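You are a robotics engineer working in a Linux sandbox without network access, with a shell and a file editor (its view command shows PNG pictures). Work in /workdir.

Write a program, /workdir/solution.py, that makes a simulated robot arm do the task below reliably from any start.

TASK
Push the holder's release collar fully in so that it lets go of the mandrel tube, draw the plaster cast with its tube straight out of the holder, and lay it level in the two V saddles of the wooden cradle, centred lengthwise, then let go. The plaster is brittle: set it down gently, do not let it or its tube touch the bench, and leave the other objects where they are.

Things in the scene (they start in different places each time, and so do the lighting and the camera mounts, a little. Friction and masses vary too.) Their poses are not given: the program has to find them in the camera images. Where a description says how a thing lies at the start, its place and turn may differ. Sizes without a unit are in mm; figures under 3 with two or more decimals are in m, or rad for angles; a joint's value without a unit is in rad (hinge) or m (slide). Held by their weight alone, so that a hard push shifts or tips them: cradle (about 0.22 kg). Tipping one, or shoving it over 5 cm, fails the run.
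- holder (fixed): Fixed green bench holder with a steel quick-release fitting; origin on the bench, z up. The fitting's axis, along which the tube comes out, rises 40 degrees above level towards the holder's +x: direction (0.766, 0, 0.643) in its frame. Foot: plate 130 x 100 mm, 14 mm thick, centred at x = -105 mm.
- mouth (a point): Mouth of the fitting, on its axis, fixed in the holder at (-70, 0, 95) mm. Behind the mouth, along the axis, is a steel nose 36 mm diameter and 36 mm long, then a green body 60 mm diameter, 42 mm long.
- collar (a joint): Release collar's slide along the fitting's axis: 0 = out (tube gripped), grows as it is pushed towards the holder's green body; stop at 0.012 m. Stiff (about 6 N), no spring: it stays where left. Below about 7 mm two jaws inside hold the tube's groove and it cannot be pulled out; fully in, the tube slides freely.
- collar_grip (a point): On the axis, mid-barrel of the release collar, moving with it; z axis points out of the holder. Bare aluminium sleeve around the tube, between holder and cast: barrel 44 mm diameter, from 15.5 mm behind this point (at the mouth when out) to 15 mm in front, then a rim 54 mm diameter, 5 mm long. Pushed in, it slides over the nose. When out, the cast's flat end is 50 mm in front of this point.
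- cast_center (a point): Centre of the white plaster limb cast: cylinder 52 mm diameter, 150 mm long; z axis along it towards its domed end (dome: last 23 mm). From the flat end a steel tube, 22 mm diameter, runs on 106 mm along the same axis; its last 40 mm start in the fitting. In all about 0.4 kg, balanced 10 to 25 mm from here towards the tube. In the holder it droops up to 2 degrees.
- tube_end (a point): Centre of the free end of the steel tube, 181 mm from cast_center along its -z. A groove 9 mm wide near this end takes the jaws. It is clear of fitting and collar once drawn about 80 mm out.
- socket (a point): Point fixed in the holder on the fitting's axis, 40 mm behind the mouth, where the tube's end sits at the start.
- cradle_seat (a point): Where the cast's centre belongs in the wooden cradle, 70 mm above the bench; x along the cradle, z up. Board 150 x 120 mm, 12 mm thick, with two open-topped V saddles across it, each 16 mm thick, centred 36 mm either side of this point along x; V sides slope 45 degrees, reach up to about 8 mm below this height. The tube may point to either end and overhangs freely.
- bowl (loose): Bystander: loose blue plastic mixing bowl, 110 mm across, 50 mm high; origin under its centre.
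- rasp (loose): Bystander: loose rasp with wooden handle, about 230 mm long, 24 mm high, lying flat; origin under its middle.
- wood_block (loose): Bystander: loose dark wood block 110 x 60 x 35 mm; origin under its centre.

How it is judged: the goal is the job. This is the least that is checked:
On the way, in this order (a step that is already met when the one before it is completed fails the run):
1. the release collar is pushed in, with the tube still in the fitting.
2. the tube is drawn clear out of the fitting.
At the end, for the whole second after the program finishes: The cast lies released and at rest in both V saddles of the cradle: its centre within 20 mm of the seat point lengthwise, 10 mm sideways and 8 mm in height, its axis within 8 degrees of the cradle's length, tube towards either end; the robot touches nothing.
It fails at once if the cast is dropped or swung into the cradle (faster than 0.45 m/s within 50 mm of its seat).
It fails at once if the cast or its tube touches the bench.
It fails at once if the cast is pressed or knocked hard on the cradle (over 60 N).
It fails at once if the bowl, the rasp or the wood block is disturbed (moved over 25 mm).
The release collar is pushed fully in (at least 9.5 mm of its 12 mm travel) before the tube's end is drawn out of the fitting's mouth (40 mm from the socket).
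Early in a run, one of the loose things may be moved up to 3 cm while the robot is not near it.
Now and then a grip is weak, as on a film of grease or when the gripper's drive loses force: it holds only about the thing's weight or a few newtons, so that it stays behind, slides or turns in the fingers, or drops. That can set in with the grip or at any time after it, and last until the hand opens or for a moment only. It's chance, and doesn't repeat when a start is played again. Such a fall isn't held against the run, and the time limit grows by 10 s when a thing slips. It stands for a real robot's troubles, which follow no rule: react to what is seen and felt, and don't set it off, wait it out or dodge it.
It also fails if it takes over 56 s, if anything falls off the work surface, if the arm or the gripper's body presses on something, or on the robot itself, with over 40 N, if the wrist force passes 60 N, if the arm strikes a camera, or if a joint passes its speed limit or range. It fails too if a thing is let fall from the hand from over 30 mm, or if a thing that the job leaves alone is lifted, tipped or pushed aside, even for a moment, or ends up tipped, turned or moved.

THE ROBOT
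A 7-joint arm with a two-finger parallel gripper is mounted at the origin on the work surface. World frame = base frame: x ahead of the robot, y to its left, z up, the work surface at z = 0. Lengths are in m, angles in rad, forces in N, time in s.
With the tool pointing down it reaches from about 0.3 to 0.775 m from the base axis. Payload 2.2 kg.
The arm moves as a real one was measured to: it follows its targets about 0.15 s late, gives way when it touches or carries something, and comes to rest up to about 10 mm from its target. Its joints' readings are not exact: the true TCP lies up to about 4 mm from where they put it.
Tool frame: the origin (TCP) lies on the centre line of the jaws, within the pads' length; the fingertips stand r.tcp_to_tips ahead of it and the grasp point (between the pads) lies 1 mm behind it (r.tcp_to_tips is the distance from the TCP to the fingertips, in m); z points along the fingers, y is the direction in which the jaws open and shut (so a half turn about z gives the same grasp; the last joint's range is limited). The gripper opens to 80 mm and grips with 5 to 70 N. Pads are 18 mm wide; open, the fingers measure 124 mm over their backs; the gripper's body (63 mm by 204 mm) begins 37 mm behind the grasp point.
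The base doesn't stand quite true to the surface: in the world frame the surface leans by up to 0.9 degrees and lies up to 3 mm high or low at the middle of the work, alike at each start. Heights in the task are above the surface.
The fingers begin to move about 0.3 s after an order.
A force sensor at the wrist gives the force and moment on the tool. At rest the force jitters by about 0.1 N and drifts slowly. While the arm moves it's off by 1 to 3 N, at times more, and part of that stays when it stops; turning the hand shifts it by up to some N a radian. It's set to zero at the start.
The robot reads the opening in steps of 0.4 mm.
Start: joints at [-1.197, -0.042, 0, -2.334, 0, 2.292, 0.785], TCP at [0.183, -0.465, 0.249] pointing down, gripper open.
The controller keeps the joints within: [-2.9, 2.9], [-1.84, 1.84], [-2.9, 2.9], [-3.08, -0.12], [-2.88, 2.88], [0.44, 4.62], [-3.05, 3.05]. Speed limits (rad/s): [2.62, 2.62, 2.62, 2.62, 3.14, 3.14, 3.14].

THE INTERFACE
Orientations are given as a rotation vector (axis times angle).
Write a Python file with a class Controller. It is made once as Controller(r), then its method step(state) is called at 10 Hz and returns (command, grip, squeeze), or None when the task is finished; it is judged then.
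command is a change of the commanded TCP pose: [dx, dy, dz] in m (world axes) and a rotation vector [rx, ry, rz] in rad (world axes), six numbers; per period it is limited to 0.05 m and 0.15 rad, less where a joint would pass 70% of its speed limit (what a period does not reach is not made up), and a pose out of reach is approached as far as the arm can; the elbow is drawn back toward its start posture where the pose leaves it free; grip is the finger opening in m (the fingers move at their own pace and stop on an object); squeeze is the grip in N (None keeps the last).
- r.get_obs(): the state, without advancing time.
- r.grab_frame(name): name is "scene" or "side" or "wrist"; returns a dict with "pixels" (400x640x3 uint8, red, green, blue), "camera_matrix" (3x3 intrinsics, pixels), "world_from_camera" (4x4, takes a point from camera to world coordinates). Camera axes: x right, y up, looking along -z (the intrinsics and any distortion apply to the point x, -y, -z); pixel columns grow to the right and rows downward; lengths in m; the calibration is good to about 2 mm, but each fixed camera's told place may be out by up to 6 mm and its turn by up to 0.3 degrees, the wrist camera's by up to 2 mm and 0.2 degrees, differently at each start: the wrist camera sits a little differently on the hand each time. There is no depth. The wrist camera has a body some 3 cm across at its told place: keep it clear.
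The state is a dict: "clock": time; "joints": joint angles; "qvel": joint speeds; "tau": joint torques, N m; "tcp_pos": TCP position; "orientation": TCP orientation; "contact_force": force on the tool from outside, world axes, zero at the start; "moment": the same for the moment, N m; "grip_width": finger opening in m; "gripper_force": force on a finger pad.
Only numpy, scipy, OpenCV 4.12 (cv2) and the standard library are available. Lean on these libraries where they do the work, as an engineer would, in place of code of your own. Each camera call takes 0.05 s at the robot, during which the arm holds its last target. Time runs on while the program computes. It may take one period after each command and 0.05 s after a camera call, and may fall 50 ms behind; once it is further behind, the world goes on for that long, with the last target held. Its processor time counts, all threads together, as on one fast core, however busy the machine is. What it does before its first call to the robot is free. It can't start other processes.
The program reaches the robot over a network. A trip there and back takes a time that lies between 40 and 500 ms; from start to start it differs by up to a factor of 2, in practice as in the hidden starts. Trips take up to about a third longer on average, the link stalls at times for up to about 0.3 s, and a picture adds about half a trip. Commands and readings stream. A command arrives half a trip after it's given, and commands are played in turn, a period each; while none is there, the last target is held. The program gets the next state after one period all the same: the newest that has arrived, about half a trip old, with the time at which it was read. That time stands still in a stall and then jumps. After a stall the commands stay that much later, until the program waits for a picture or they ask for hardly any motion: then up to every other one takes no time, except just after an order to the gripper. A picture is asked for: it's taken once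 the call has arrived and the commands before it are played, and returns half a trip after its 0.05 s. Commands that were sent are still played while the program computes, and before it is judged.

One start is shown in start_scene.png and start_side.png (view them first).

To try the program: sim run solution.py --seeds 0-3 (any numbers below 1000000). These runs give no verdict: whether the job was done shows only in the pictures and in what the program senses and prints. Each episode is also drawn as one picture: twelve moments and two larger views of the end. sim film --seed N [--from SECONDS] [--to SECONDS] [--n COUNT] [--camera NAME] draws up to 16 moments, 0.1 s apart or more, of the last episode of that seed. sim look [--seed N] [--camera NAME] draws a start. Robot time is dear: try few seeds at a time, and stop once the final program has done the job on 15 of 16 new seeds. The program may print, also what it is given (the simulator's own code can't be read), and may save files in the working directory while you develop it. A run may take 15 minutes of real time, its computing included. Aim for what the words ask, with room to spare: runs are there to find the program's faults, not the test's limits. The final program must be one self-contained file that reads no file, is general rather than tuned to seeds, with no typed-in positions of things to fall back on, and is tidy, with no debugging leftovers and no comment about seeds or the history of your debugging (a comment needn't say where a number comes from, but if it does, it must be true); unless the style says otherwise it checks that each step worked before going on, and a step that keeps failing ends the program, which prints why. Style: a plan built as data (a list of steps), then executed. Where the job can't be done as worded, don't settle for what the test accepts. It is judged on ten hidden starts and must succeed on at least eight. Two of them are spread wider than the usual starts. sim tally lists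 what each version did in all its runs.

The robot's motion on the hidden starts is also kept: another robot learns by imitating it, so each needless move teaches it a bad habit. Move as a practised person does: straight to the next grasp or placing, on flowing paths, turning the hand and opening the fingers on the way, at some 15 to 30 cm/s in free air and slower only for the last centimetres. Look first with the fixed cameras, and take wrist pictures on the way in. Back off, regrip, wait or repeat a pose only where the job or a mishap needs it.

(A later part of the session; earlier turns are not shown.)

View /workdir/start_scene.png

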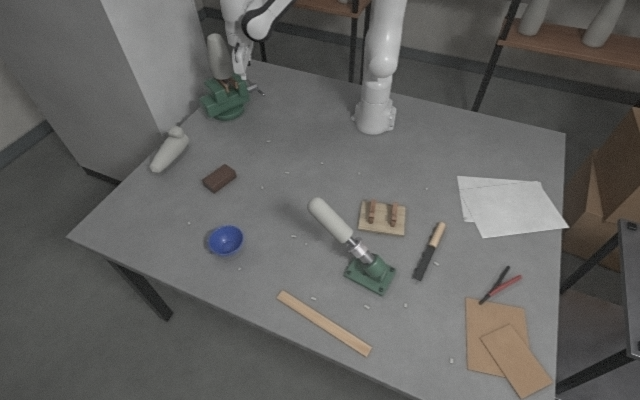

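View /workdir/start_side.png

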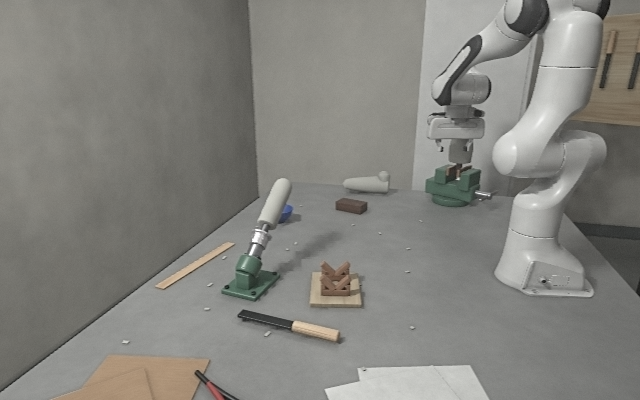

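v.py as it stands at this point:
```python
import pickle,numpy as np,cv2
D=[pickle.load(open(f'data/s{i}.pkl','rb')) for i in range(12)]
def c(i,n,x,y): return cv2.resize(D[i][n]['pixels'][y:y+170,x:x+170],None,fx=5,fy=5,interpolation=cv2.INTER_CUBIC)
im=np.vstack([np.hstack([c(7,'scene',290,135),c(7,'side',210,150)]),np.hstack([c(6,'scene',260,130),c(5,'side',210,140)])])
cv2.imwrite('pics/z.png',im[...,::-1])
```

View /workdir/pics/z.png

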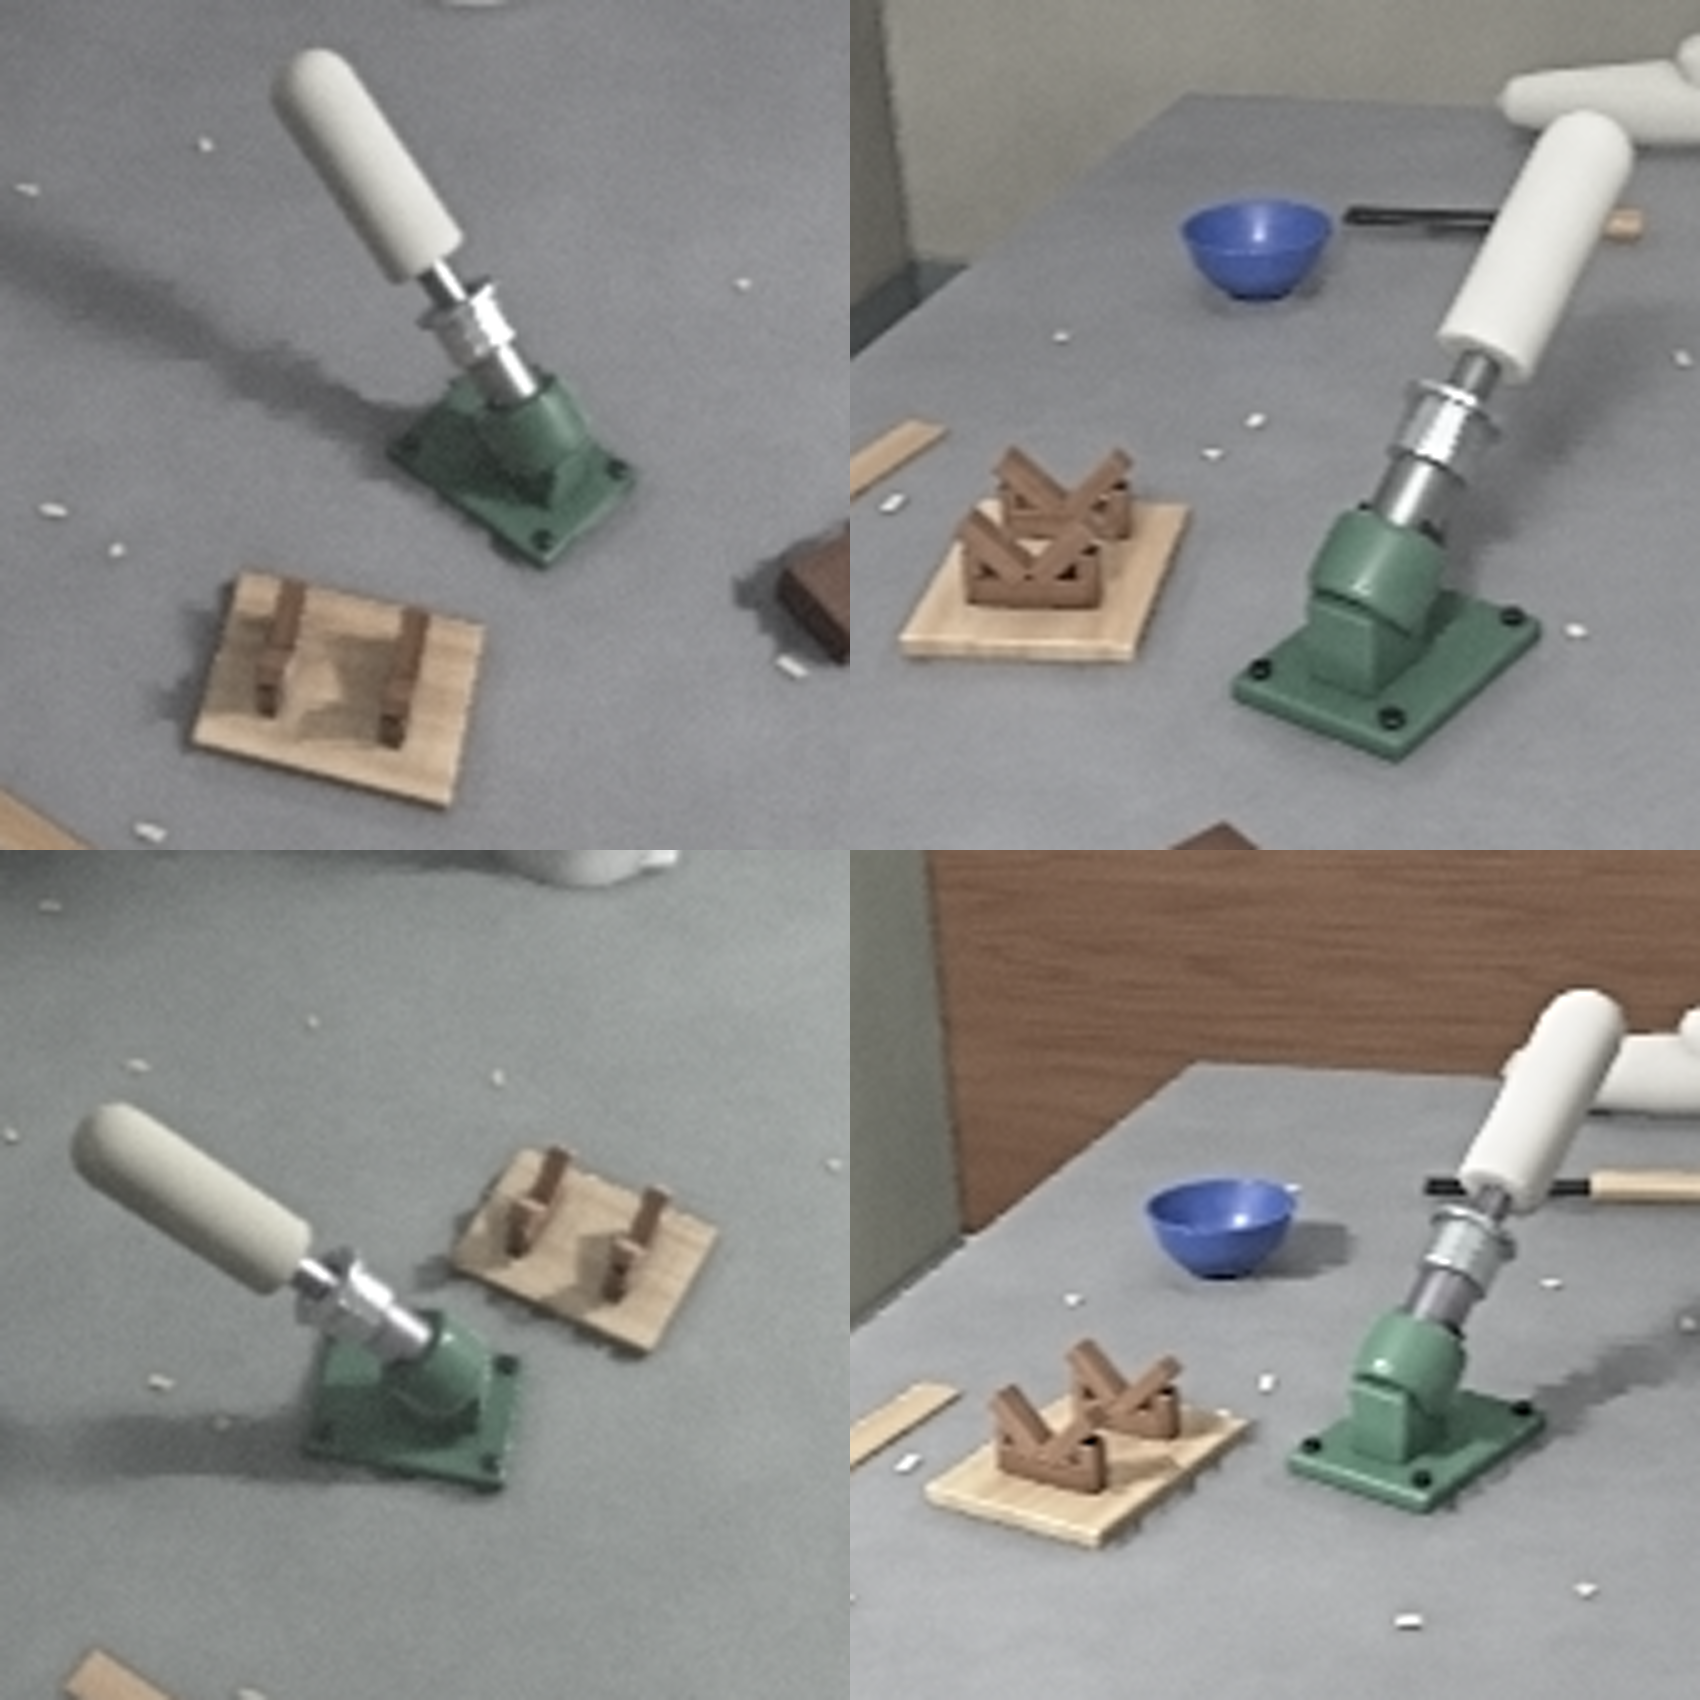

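```bash
cd /workdir; cat > vis.py <<'E'
from collections import namedtuple

import cv2
import numpy as np
from scipy.interpolate import BPoly
from scipy.optimize import least_squares
from scipy.spatial.transform import Rotation

cv2.setNumThreads(1)

# ---------------------------------------------------------------- geometry (m, rad)

UP = np.array([0.0, 0.0, 1.0])
RISE = np.radians(40)            # slope of the fitting's axis
MOUTH = (-0.070, 0.0, 0.095)     # in the holder's frame
CAST_START = 0.141               # mouth to cast centre, with the tube fully in
CAST_RADIUS = 0.026
TUBE_END = 0.181                 # cast centre to the tube's free end
COLLAR_TRAVEL = 0.012
SEAT_HEIGHT = 0.070
FOOT, FOOT_X = (0.130, 0.100, 0.014), -0.105
BOARD = (0.150, 0.120, 0.012)


def pose(position=(0, 0, 0), rotvec=(0, 0, 0)):
    T = np.eye(4)
    T[:3, :3] = cv2.Rodrigues(np.array(rotvec, float))[0]
    T[:3, 3] = position
    return T


def apply(T, points):
    return points @ T[:3, :3].T + T[:3, 3]


def unit(v):
    return v / np.maximum(np.linalg.norm(v, axis=-1, keepdims=True), 1e-12)


# A convex part: "box", or "rod" or "dome" about its x axis, with its half sizes.
# Only the outlines of traced parts are matched to pictures; all parts hide others.
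Solid = namedtuple("Solid", "kind pose half traced")


def box(frame, centre, size, traced=True):
    return Solid("box", frame @ pose(centre), np.array(size) / 2, traced)


def rod(frame, start, end, radius, traced=True):
    half = np.array([(end - start) / 2, radius, radius])
    return Solid("rod", frame @ pose(((start + end) / 2, 0, 0)), half, traced)


def cast_solids(frame):
    """The cast's frame is at its centre, with x towards the dome."""
    dome = np.array([0.023, CAST_RADIUS, CAST_RADIUS])
    return [rod(frame, -0.075, 0.052, CAST_RADIUS),
            Solid("dome", frame @ pose((0.052, 0, 0)), dome, True),
            rod(frame, -TUBE_END, -0.075, 0.011)]


def bench_frame(p):
    """Frame of a thing on the bench; p starts with x, y, z, heading and two small leans."""
    return pose(p[:3], (p[4], p[5], 0)) @ pose(rotvec=(0, 0, p[3]))


def mouth_frame(p):
    """Frame at the fitting's mouth, with x along the way out."""
    return bench_frame(p) @ pose(MOUTH, (0, -RISE, 0))


def holder_solids(p):
    """p[6] is the collar's slide."""
    base, mouth, slide = bench_frame(p), mouth_frame(p), p[6]
    return [box(base, (FOOT_X, 0, FOOT[2] / 2), FOOT),
            box(base, (-0.125, 0, 0.035), (0.05, 0.045, 0.05), traced=False),
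            rod(mouth, -0.078, -0.036, 0.030),
            rod(mouth, -0.036, 0.0, 0.018),
            rod(mouth, -slide, 0.0305 - slide, 0.022),
            rod(mouth, 0.0305 - slide, 0.0355 - slide, 0.027)]


def mounted_cast(p):
    """Frame of the cast while it is in the holder; p[7] is its droop."""
    return mouth_frame(p) @ pose((-0.02, 0, 0), (0, p[7], 0)) @ pose((CAST_START + 0.02, 0, 0))


def loaded_holder_solids(p):
    return holder_solids(p) + cast_solids(mounted_cast(p))


def cradle_solids(p):
    base = bench_frame(p)
    return [box(base, (0, 0, BOARD[2] / 2), BOARD)] + [
        box(base, (x, 0, 0.037), (0.018, 0.080, 0.052), traced=False) for x in (-0.036, 0.036)]


def hand_solids(tool, width):
    return [box(tool, (0, 0, -0.075), (0.063, 0.204, 0.074), traced=False),
            box(tool, (0, 0, -0.210), (0.090, 0.090, 0.200), traced=False)] + [
        box(tool, (0, side * (width / 2 + 0.011), -0.015), (0.024, 0.028, 0.050), traced=False)
        for side in (-1, 1)]


# ---------------------------------------------------------------- vision

class View:
    """A picture with its calibration; shift corrects the camera's told place."""

    def __init__(self, name, frame, shift, screens=()):
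        self.name, self.screens = name, list(screens)
        self.lab = cv2.cvtColor(frame["pixels"], cv2.COLOR_RGB2Lab).astype(np.float32)
        self.lab[..., 1:] -= 128
        self.smooth = cv2.GaussianBlur(self.lab, (0, 0), 0.8)
        camera = np.array(frame["world_from_camera"], float)
        camera[:3, 3] += shift
        self.eye = camera[:3, 3]
        self.P = frame["camera_matrix"] @ np.diag([1.0, -1, -1]) @ np.linalg.inv(camera)[:3]

    def project(self, points):
        h = apply(self.P, points)
        return h[..., :2] / np.maximum(h[..., 2:], 1e-3)

    def contains(self, pixels, margin):
        size = np.array(self.lab.shape[1::-1])
        return ((pixels > margin) & (pixels < size - 1 - margin)).all(axis=-1)


def sample(image, pixels):
    return cv2.remap(image, pixels.astype(np.float32), None, cv2.INTER_LINEAR)


def outline(solid, eye):
    """Points and tangents on a solid's silhouette as seen from eye, in the solid's frame."""
    e = apply(np.linalg.inv(solid.pose), eye) / solid.half
    curves = []

    def line(point, axis):
        count = int(np.clip(solid.half[axis] / 0.003, 2, 24))
        along = np.eye(3)[axis]
        spread = (np.arange(count)[:, None] + 1) * 2 / (count + 1) - 1
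        curves.append((point + spread * along, np.tile(along, (count, 1))))

    def arc(centre, u, v, angles):
        c, s = np.cos(angles)[:, None], np.sin(angles)[:, None]
        curves.append((centre + c * u + s * v, c * v - s * u))

    if solid.kind == "box":
        for axis in range(3):
            i, j = (axis + 1) % 3, (axis + 2) % 3
            for a, b in ((-1, -1), (-1, 1), (1, -1), (1, 1)):
                if (a * e[i] > 1) != (b * e[j] > 1):
                    line(a * np.eye(3)[i] + b * np.eye(3)[j], axis)
    elif solid.kind == "rod":
        facing = np.arctan2(e[2], e[1])
        limb = np.arccos(1 / max(np.hypot(e[1], e[2]), 1.01))
        for side in (-1, 1):
            line(np.array([0, np.cos(facing + side * limb), np.sin(facing + side * limb)]), 0)
            span = (limb, 2 * np.pi - limb) if side * e[0] > 1 else (-limb, limb)
            arc(np.array([side, 0, 0]), *np.eye(3)[1:], facing + np.linspace(*span, 14)[1:-1])
    else:
        d = max(np.linalg.norm(e), 1.01)
        radius = np.sqrt(1 - 1 / d ** 2)
        v = unit(np.cross(e, (1, 0, 0)))
        arc(e / d ** 2, radius * np.cross(v, e / d), radius * v, np.linspace(-1.3, 1.3, 16))
    points, tangents = zip(*curves) if curves else ([np.empty((0, 3))],) * 2
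    return np.vstack(points) * solid.half, unit(np.vstack(tangents) * solid.half)


def hidden(points, eye, solids):
    """Which points have a solid between them and the eye."""
    result = np.zeros(len(points), bool)
    rays = unit(eye - points)
    for solid in solids:
        half = solid.half + (np.array([3e-4, -3e-4, -3e-4]) if solid.kind == "rod" else -3e-4)
        o = (points - solid.pose[:3, 3]) @ solid.pose[:3, :3] / half
        d = rays @ solid.pose[:3, :3] / half + 1e-12
        enter, leave = np.full(len(points), 0.0015), np.linalg.norm(eye - points, axis=1)
        flats = {"box": 3, "rod": 1, "dome": 0}[solid.kind]
        for k in range(flats):
            middle, reach = -o[:, k] / d[:, k], 1 / np.abs(d[:, k])
            enter, leave = np.maximum(enter, middle - reach), np.minimum(leave, middle + reach)
        if flats < 3:
            o, d = o[:, flats:], d[:, flats:]
            a, b, c = (d * d).sum(1), (o * d).sum(1), (o * o).sum(1) - 1
            middle, reach = -b / a, np.sqrt(np.maximum(b * b - a * c, 0)) / a
            enter, leave = np.maximum(enter, middle - reach), np.minimum(leave, middle + reach)
        result |= leave > enter
    return result


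Matches = namedtuple("Matches", "part local pixel normal strength")


def match_edges(view, solids, screens, reach):
    """Look across the model's visible outline, about reach (m) each way, for the picture's edges."""
    traced = [(k, *outline(s, view.eye)) for k, s in enumerate(solids) if s.traced]
    part = np.concatenate([np.full(len(p), k) for k, p, _ in traced])
    local = np.vstack([p for _, p, _ in traced])
    points = np.vstack([apply(solids[k].pose, p) for k, p, _ in traced])
    ahead = np.vstack([apply(solids[k].pose, p + 1e-4 * t) for k, p, t in traced])
    pixel = view.project(points)
    normal = unit(view.project(ahead) - pixel)[:, ::-1] * (1, -1)
    seen = view.contains(pixel, 6) & ~hidden(points, view.eye, solids + screens + view.screens)
    if seen.sum() < 5:
        return None
    pixel, normal = pixel[seen], normal[seen]
    span = np.clip(350 * reach / np.linalg.norm(points[seen] - view.eye, axis=1), 2.5, 40)
    offsets = np.arange(-np.ceil(span.max()) - 2, np.ceil(span.max()) + 3)
    places = pixel[:, None] + offsets[:, None] * normal[:, None]
    colour = sample(view.smooth, places) * np.float32((1, 2.5, 2.5))
    slope = np.linalg.norm(colour[:, 2:] - colour[:, :-2], axis=2) / 2
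    slope *= view.contains(places[:, 1:-1], 2)
    before, here, after, offsets = slope[:, :-2], slope[:, 1:-1], slope[:, 2:], offsets[2:-2]
    nearness = np.maximum(1 - (offsets / (span[:, None] + 1)) ** 2, 0)
    merit = np.sqrt(here) * nearness * ((here >= before) & (here > after))
    best = np.arange(len(pixel)), merit.argmax(axis=1)
    bend = np.maximum(2 * here[best] - before[best] - after[best], 1e-3)
    offset = offsets[best[1]] + np.clip((after[best] - before[best]) / (2 * bend), -0.5, 0.5)
    strength = np.clip((here[best] - 1.5) / 4, 0, 1) * (merit[best] > 0)
    return Matches(part[seen], local[seen], pixel + offset[:, None] * normal, normal, strength)


Fit = namedtuple("Fit", "params shifts support")


def fit(model, guess, spread, views, reaches, screens=(), slack=None):
    """Fit model(params) to the edges in the views, searching ever more narrowly.

    spread is how far each parameter may be from the guess, and slack how far each camera
    may be from its place. Support is the share of each view's outline that lies on an edge.
    """
    n = len(guess)
    prior = np.r_[guess, np.zeros(3 * len(views))]
    scale = np.r_[spread, np.repeat([(slack or {}).get(v.name, 0.001) for v in views], 3)]
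    z = np.zeros(len(prior))

    def misses(z, found):
        p = prior + z * scale
        poses = np.array([s.pose for s in model(p[:n])])
        rows = []
        for k, m in found:
            points = np.einsum("nij,nj->ni", poses[m.part, :3, :3], m.local) + poses[m.part, :3, 3]
            pixel = views[k].project(points - p[n + 3 * k:n + 3 * k + 3])
            rows.append(((pixel - m.pixel) * m.normal).sum(axis=1) / EDGE_NOISE[views[k].name])
        return rows

    for reach in reaches:
        p = prior + z * scale
        solids = model(p[:n])
        found = []
        for k, view in enumerate(views):
            back = pose(-p[n + 3 * k:n + 3 * k + 3])
            moved = [s._replace(pose=back @ s.pose) for s in solids]
            matches = match_edges(view, moved, list(screens), reach)
            if matches:
                found.append((k, matches))
        if not found:
            break
        miss = np.concatenate(misses(z, found))
        J = np.transpose([np.concatenate(misses(z + dz, found)) - miss
                          for dz in 1e-3 * np.eye(len(z))]) / 1e-3
        strength = np.concatenate([m.strength for _, m in found])
        step = np.zeros(len(z))
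        for tolerance in (8, 4, 2, 1.5, 1.5):
            weight = EDGE_WEIGHT * strength / (1 + ((miss + J @ step) / tolerance) ** 2) ** 2
            step = -np.linalg.solve((J.T * weight) @ J + np.eye(len(z)), (J.T * weight) @ miss + z)
        z = z + step
    support = np.zeros(len(views))
    for (k, m), miss in zip(found, misses(z, found)):
        support[k] = np.mean((np.abs(miss) < 2) * m.strength)
    p = prior + z * scale
    return Fit(p[:n], p[n:].reshape(-1, 3), support)

EDGE_NOISE = {"scene": 0.5, "side": 0.5, "wrist": 1.0}
EDGE_WEIGHT = 0.25


def green(lab):
    return np.clip((-lab[..., 1] / (lab[..., 0] + 40) - 0.04) / 0.04, 0, 1)


def wooden(lab):
    return np.clip(((lab[..., 2] + 0.5 * lab[..., 1]) / (lab[..., 0] + 40) - 0.03) / 0.03, 0, 1)


def find_plates(views, colour, size, screens=(), count=3):
    """Likely (x, y, heading) of a coloured plate on the bench within reach, best first."""
    cell = 0.006
    xs, ys = np.arange(0, 0.95, cell), np.arange(-0.85, 0.85, cell)
    grid = np.stack(np.broadcast_arrays(xs, ys[:, None], size[2]), axis=-1)
    votes, voters = 0, 0
    for view in views:
        clear = np.ones(view.lab.shape[:2], np.float32)
        for solid in screens:
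            rim = view.project(apply(solid.pose, outline(solid, view.eye)[0]))
            cv2.fillConvexPoly(clear, cv2.convexHull(np.int32(rim.round())), 0)
        pixels = view.project(grid)
        seen = sample(clear, pixels)
        votes, voters = votes + seen * colour(sample(view.smooth, pixels)), voters + seen
    plan_view = np.float32(((votes + 0.07) / (voters + 0.1)) ** 2)
    u, v = np.meshgrid(*[np.arange(-21, 22) * cell] * 2)
    headings = np.radians(np.arange(0, 180, 7.5))
    scores = []
    for c, s in zip(np.cos(headings), np.sin(headings)):
        out = np.maximum(np.abs(c * u + s * v) - size[0] / 2, np.abs(c * v - s * u) - size[1] / 2)
        plate = np.clip(0.5 - out / cell, 0, 1)
        border = (out < 0.02) * (1 - plate)
        scores.append(cv2.filter2D(plan_view, -1, plate / plate.sum() - border / border.sum()))
    scores = np.array(scores)
    best = scores.max(axis=0)
    places = []
    for _ in range(count):
        i, j = cv2.minMaxLoc(best)[3]
        if best[j, i] > 0.3:
            places.append((xs[i], ys[j], headings[scores[:, j, i].argmax()], best[j,i]))
        cv2.circle(best, (i, j), 15, 0, -1)
    return places
E
cat > dbg.py <<'E'
import numpy as np,cv2
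def draw(M,frame,view,solids,screens=(),k=3,crop=None,shift=(0,0,0)):
    im=cv2.resize(frame['pixels'][...,::-1],None,fx=k,fy=k,interpolation=cv2.INTER_CUBIC)
    allp=[]
    for s in solids:
        if not s.traced: continue
        p=M.apply(s.pose,M.outline(s,view.eye+shift)[0]); p=p[~M.hidden(p,view.eye+shift,list(solids)+list(screens)+view.screens)]
        for q in view.project(p-shift):
            q=(q+.5)*k-.5; allp.append(q)
            if abs(q).max()<1e4: cv2.circle(im,(int(round(q[0])),int(round(q[1]))),1,(0,0,255),-1)
    if crop:
        a=np.array(allp);c=(a.min(0)+a.max(0))/2
        im=cv2.getRectSubPix(im,crop,(float(int(c[0])),float(int(c[1]))))
    return im
def tile(ims,n,f):
    while len(ims)%n: ims.append(np.zeros_like(ims[0]))
    cv2.imwrite(f,np.vstack([np.hstack(ims[i:i+n]) for i in range(0,len(ims),n)]))
E
cat > t1.py <<'E'
import pickle,time,vis as M,dbg
from vis import *
np.set_printoptions(precision=3,suppress=True,linewidth=170)
ims=[]
for i in range(12):
    d=pickle.load(open(f'data/s{i}.pkl','rb'));t=time.process_time()
    V=[View(n,d[n],np.zeros(3)) for n in('scene','side')]
    c=find_plates(V,green,FOOT);t1=time.process_time()
    print(i,np.array(c).ravel())
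    fs=[]
    for x,y,h,_ in c[:1]:
        for a in(h,h-np.pi):
            g=[x-FOOT_X*np.cos(a),y-FOOT_X*np.sin(a),0,a,0,0,0,.02]
            fs.append(fit(loaded_holder_solids,g,[.03,.03,.002,.2,.006,.006,1e-4,.01],V,(.03,.02,.012,.006,.004),slack={'scene':.005,'side':.005}))
    f=max(fs,key=lambda f:f.support.sum());t2=time.process_time()
    print('  H',f.params,f.shifts.ravel(),[g.support for g in fs])
    V=[View(n,d[n],s) for n,s in zip(('scene','side'),f.shifts)]
    H=loaded_holder_solids(f.params)
    c=find_plates(V,wooden,BOARD,H);print('  ',np.array(c).ravel())
    x,y,h,_=c[0]
    g=fit(cradle_solids,[x,y,f.params[2],h,0,0],[.02,.02,.002,.2,.006,.006],V,(.02,.012,.006,.004),H)
    print('  C',g.params,g.shifts.ravel(),g.support,np.diff([t,t1,t2,time.process_time()]))
    for v in V: ims.append(dbg.draw(M,d[v.name],v,H+cradle_solids(g.params),crop=(481,451)))
dbg.tile(ims[:12],4,'pics/z.png');dbg.tile(ims[12:],4,'pics/z2.png')
E
OPENBLAS_NUM_THREADS=1 python3 t1.py
```

View /workdir/pics/z.png

```text
0 [ 0.15  -0.628  2.749  0.421]
  H [ 0.05  -0.596 -0.     2.982  0.002  0.001 -0.     0.018] [ 0.     0.002 -0.003 -0.    -0.001  0.005] [array([0.406, 0.254]), array([0.276, 0.293])]
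   [0.48  0.068 1.702 0.747 0.684 0.596 1.833 0.597 0.312 0.824 1.571 0.416]
  C [0.478 0.065 0.002 1.702 0.003 0.003] [ 0. -0. -0. -0.  0. -0.] [0.905 0.763] [0.15  0.075 0.081]
1 [ 0.57   0.146  1.571  0.516  0.162 -0.61   0.     0.386  0.144 -0.7    0.785  0.355]
  H [ 0.562  0.038 -0.001 -1.651  0.004  0.001 -0.     0.03 ] [ 0.001  0.     0.005 -0.001 -0.     0.002] [array([0.275, 0.431]), array([0.607, 0.656])]
   [0.708 0.032 1.571 0.742 0.684 0.59  1.833 0.573 0.324 0.8   3.011 0.402]
  C [ 0.71   0.025 -0.003  1.521  0.    -0.003] [ 0.  0.  0. -0. -0.  0.] [1.    0.696] [0.066 0.078 0.076]
2 [ 0.57   0.224  1.702  0.574  0.162 -0.592  0.     0.468  0.12  -0.688  1.44   0.369]
  H [ 0.582  0.114 -0.001 -1.463 -0.002  0.004 -0.     0.022] [ 0.003 -0.001  0.003 -0.003  0.001  0.003] [array([0.297, 0.51 ]), array([0.67, 0.73])]
   [ 0.546 -0.004  1.309  0.74   0.684  0.596  1.833  0.598  0.54  -0.454  2.749  0.482]
  C [ 0.551 -0.004  0.006  1.346  0.002 -0.   ] [ 0.001 -0.    -0.001 -0.001  0.    -0.001] [0.644 0.761] [0.06  0.078 0.078]
3 [ 0.528  0.116  1.309  0.573  0.162 -0.622  2.749  0.452  0.126 -0.706  2.618  0.358]
  H [ 0.493  0.013  0.    -1.935 -0.    -0.001 -0.     0.024] [-0.002  0.001  0.001  0.002 -0.001 -0.003] [array([0.404, 0.484]), array([0.781, 0.692])]
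   [ 0.666 -0.028  1.44   0.781  0.69   0.59   1.833  0.565  0.6    0.41   0.654  0.435]
  C [ 0.66  -0.034  0.003  1.389  0.004 -0.001] [ 0.    -0.     0.    -0.     0.    -0.001] [0.595 0.787] [0.059 0.075 0.076]
4 [ 0.15  -0.634  2.88   0.392]
  H [ 0.049 -0.606 -0.001  2.974  0.001 -0.    -0.     0.02 ] [ 0.002  0.002 -0.005 -0.002 -0.002  0.008] [array([0.457, 0.226]), array([0.249, 0.297])]
   [ 0.684  0.59   1.833  0.614  0.462 -0.028  1.44   0.423  0.618 -0.496  1.963  0.407]
  C [ 0.682  0.592 -0.002  1.76   0.002 -0.001] [-0. -0.  0.  0.  0.  0.] [0.513 0.441] [0.058 0.073 0.076]
5 [ 0.534  0.02   1.178  0.592  0.162 -0.61   0.     0.472  0.12  -0.712  1.571  0.368]
  H [ 0.494 -0.086 -0.001 -1.928 -0.001  0.001 -0.     0.02 ] [ 0.001  0.002  0.001 -0.001 -0.002  0.004] [array([0.407, 0.467]), array([0.698, 0.736])]
   [0.714 0.08  1.309 0.756 0.684 0.59  1.833 0.586 0.48  0.464 0.    0.431]
  C [0.713 0.079 0.003 1.336 0.002 0.001] [ 0.001  0.    -0.    -0.001 -0.    -0.001] [0.833 0.762] [0.058 0.074 0.076]
6 [ 0.156 -0.616  0.     0.362]
  H [ 0.049 -0.604 -0.001 -3.19   0.001  0.001  0.     0.019] [-0.005 -0.001  0.006  0.005  0.    -0.001] [array([0.276, 0.25 ]), array([0.368, 0.255])]
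   [ 0.426  0.164  1.44   0.774  0.684  0.596  1.833  0.6    0.486 -0.454  1.833  0.445]
  C [0.429 0.161 0.002 1.487 0.001 0.001] [ 0. -0. -0. -0.  0. -0.] [0.881 0.714] [0.058 0.073 0.074]
7 [0.492 0.224 1.178 0.309]
  H [ 0.455  0.109 -0.    -1.919 -0.002 -0.001 -0.     0.019] [ 0.004 -0.001  0.001 -0.004  0.001  0.002] [array([0.258, 0.326]), array([0.794, 0.611])]
   [0.684 0.17  1.702 0.792 0.684 0.596 1.702 0.58  0.486 0.434 2.88  0.425]
  C [ 0.682  0.167  0.001  1.735  0.001 -0.001] [ 0.001  0.    -0.    -0.001 -0.    -0.   ] [0.797 0.894] [0.058 0.076 0.075]
8 []
Traceback (most recent call last):
  File "/workdir/t1.py", line 15, in <module>
    f=max(fs,key=lambda f:f.support.sum());t2=time.process_time()
ValueError: max() iterable argument is empty
```

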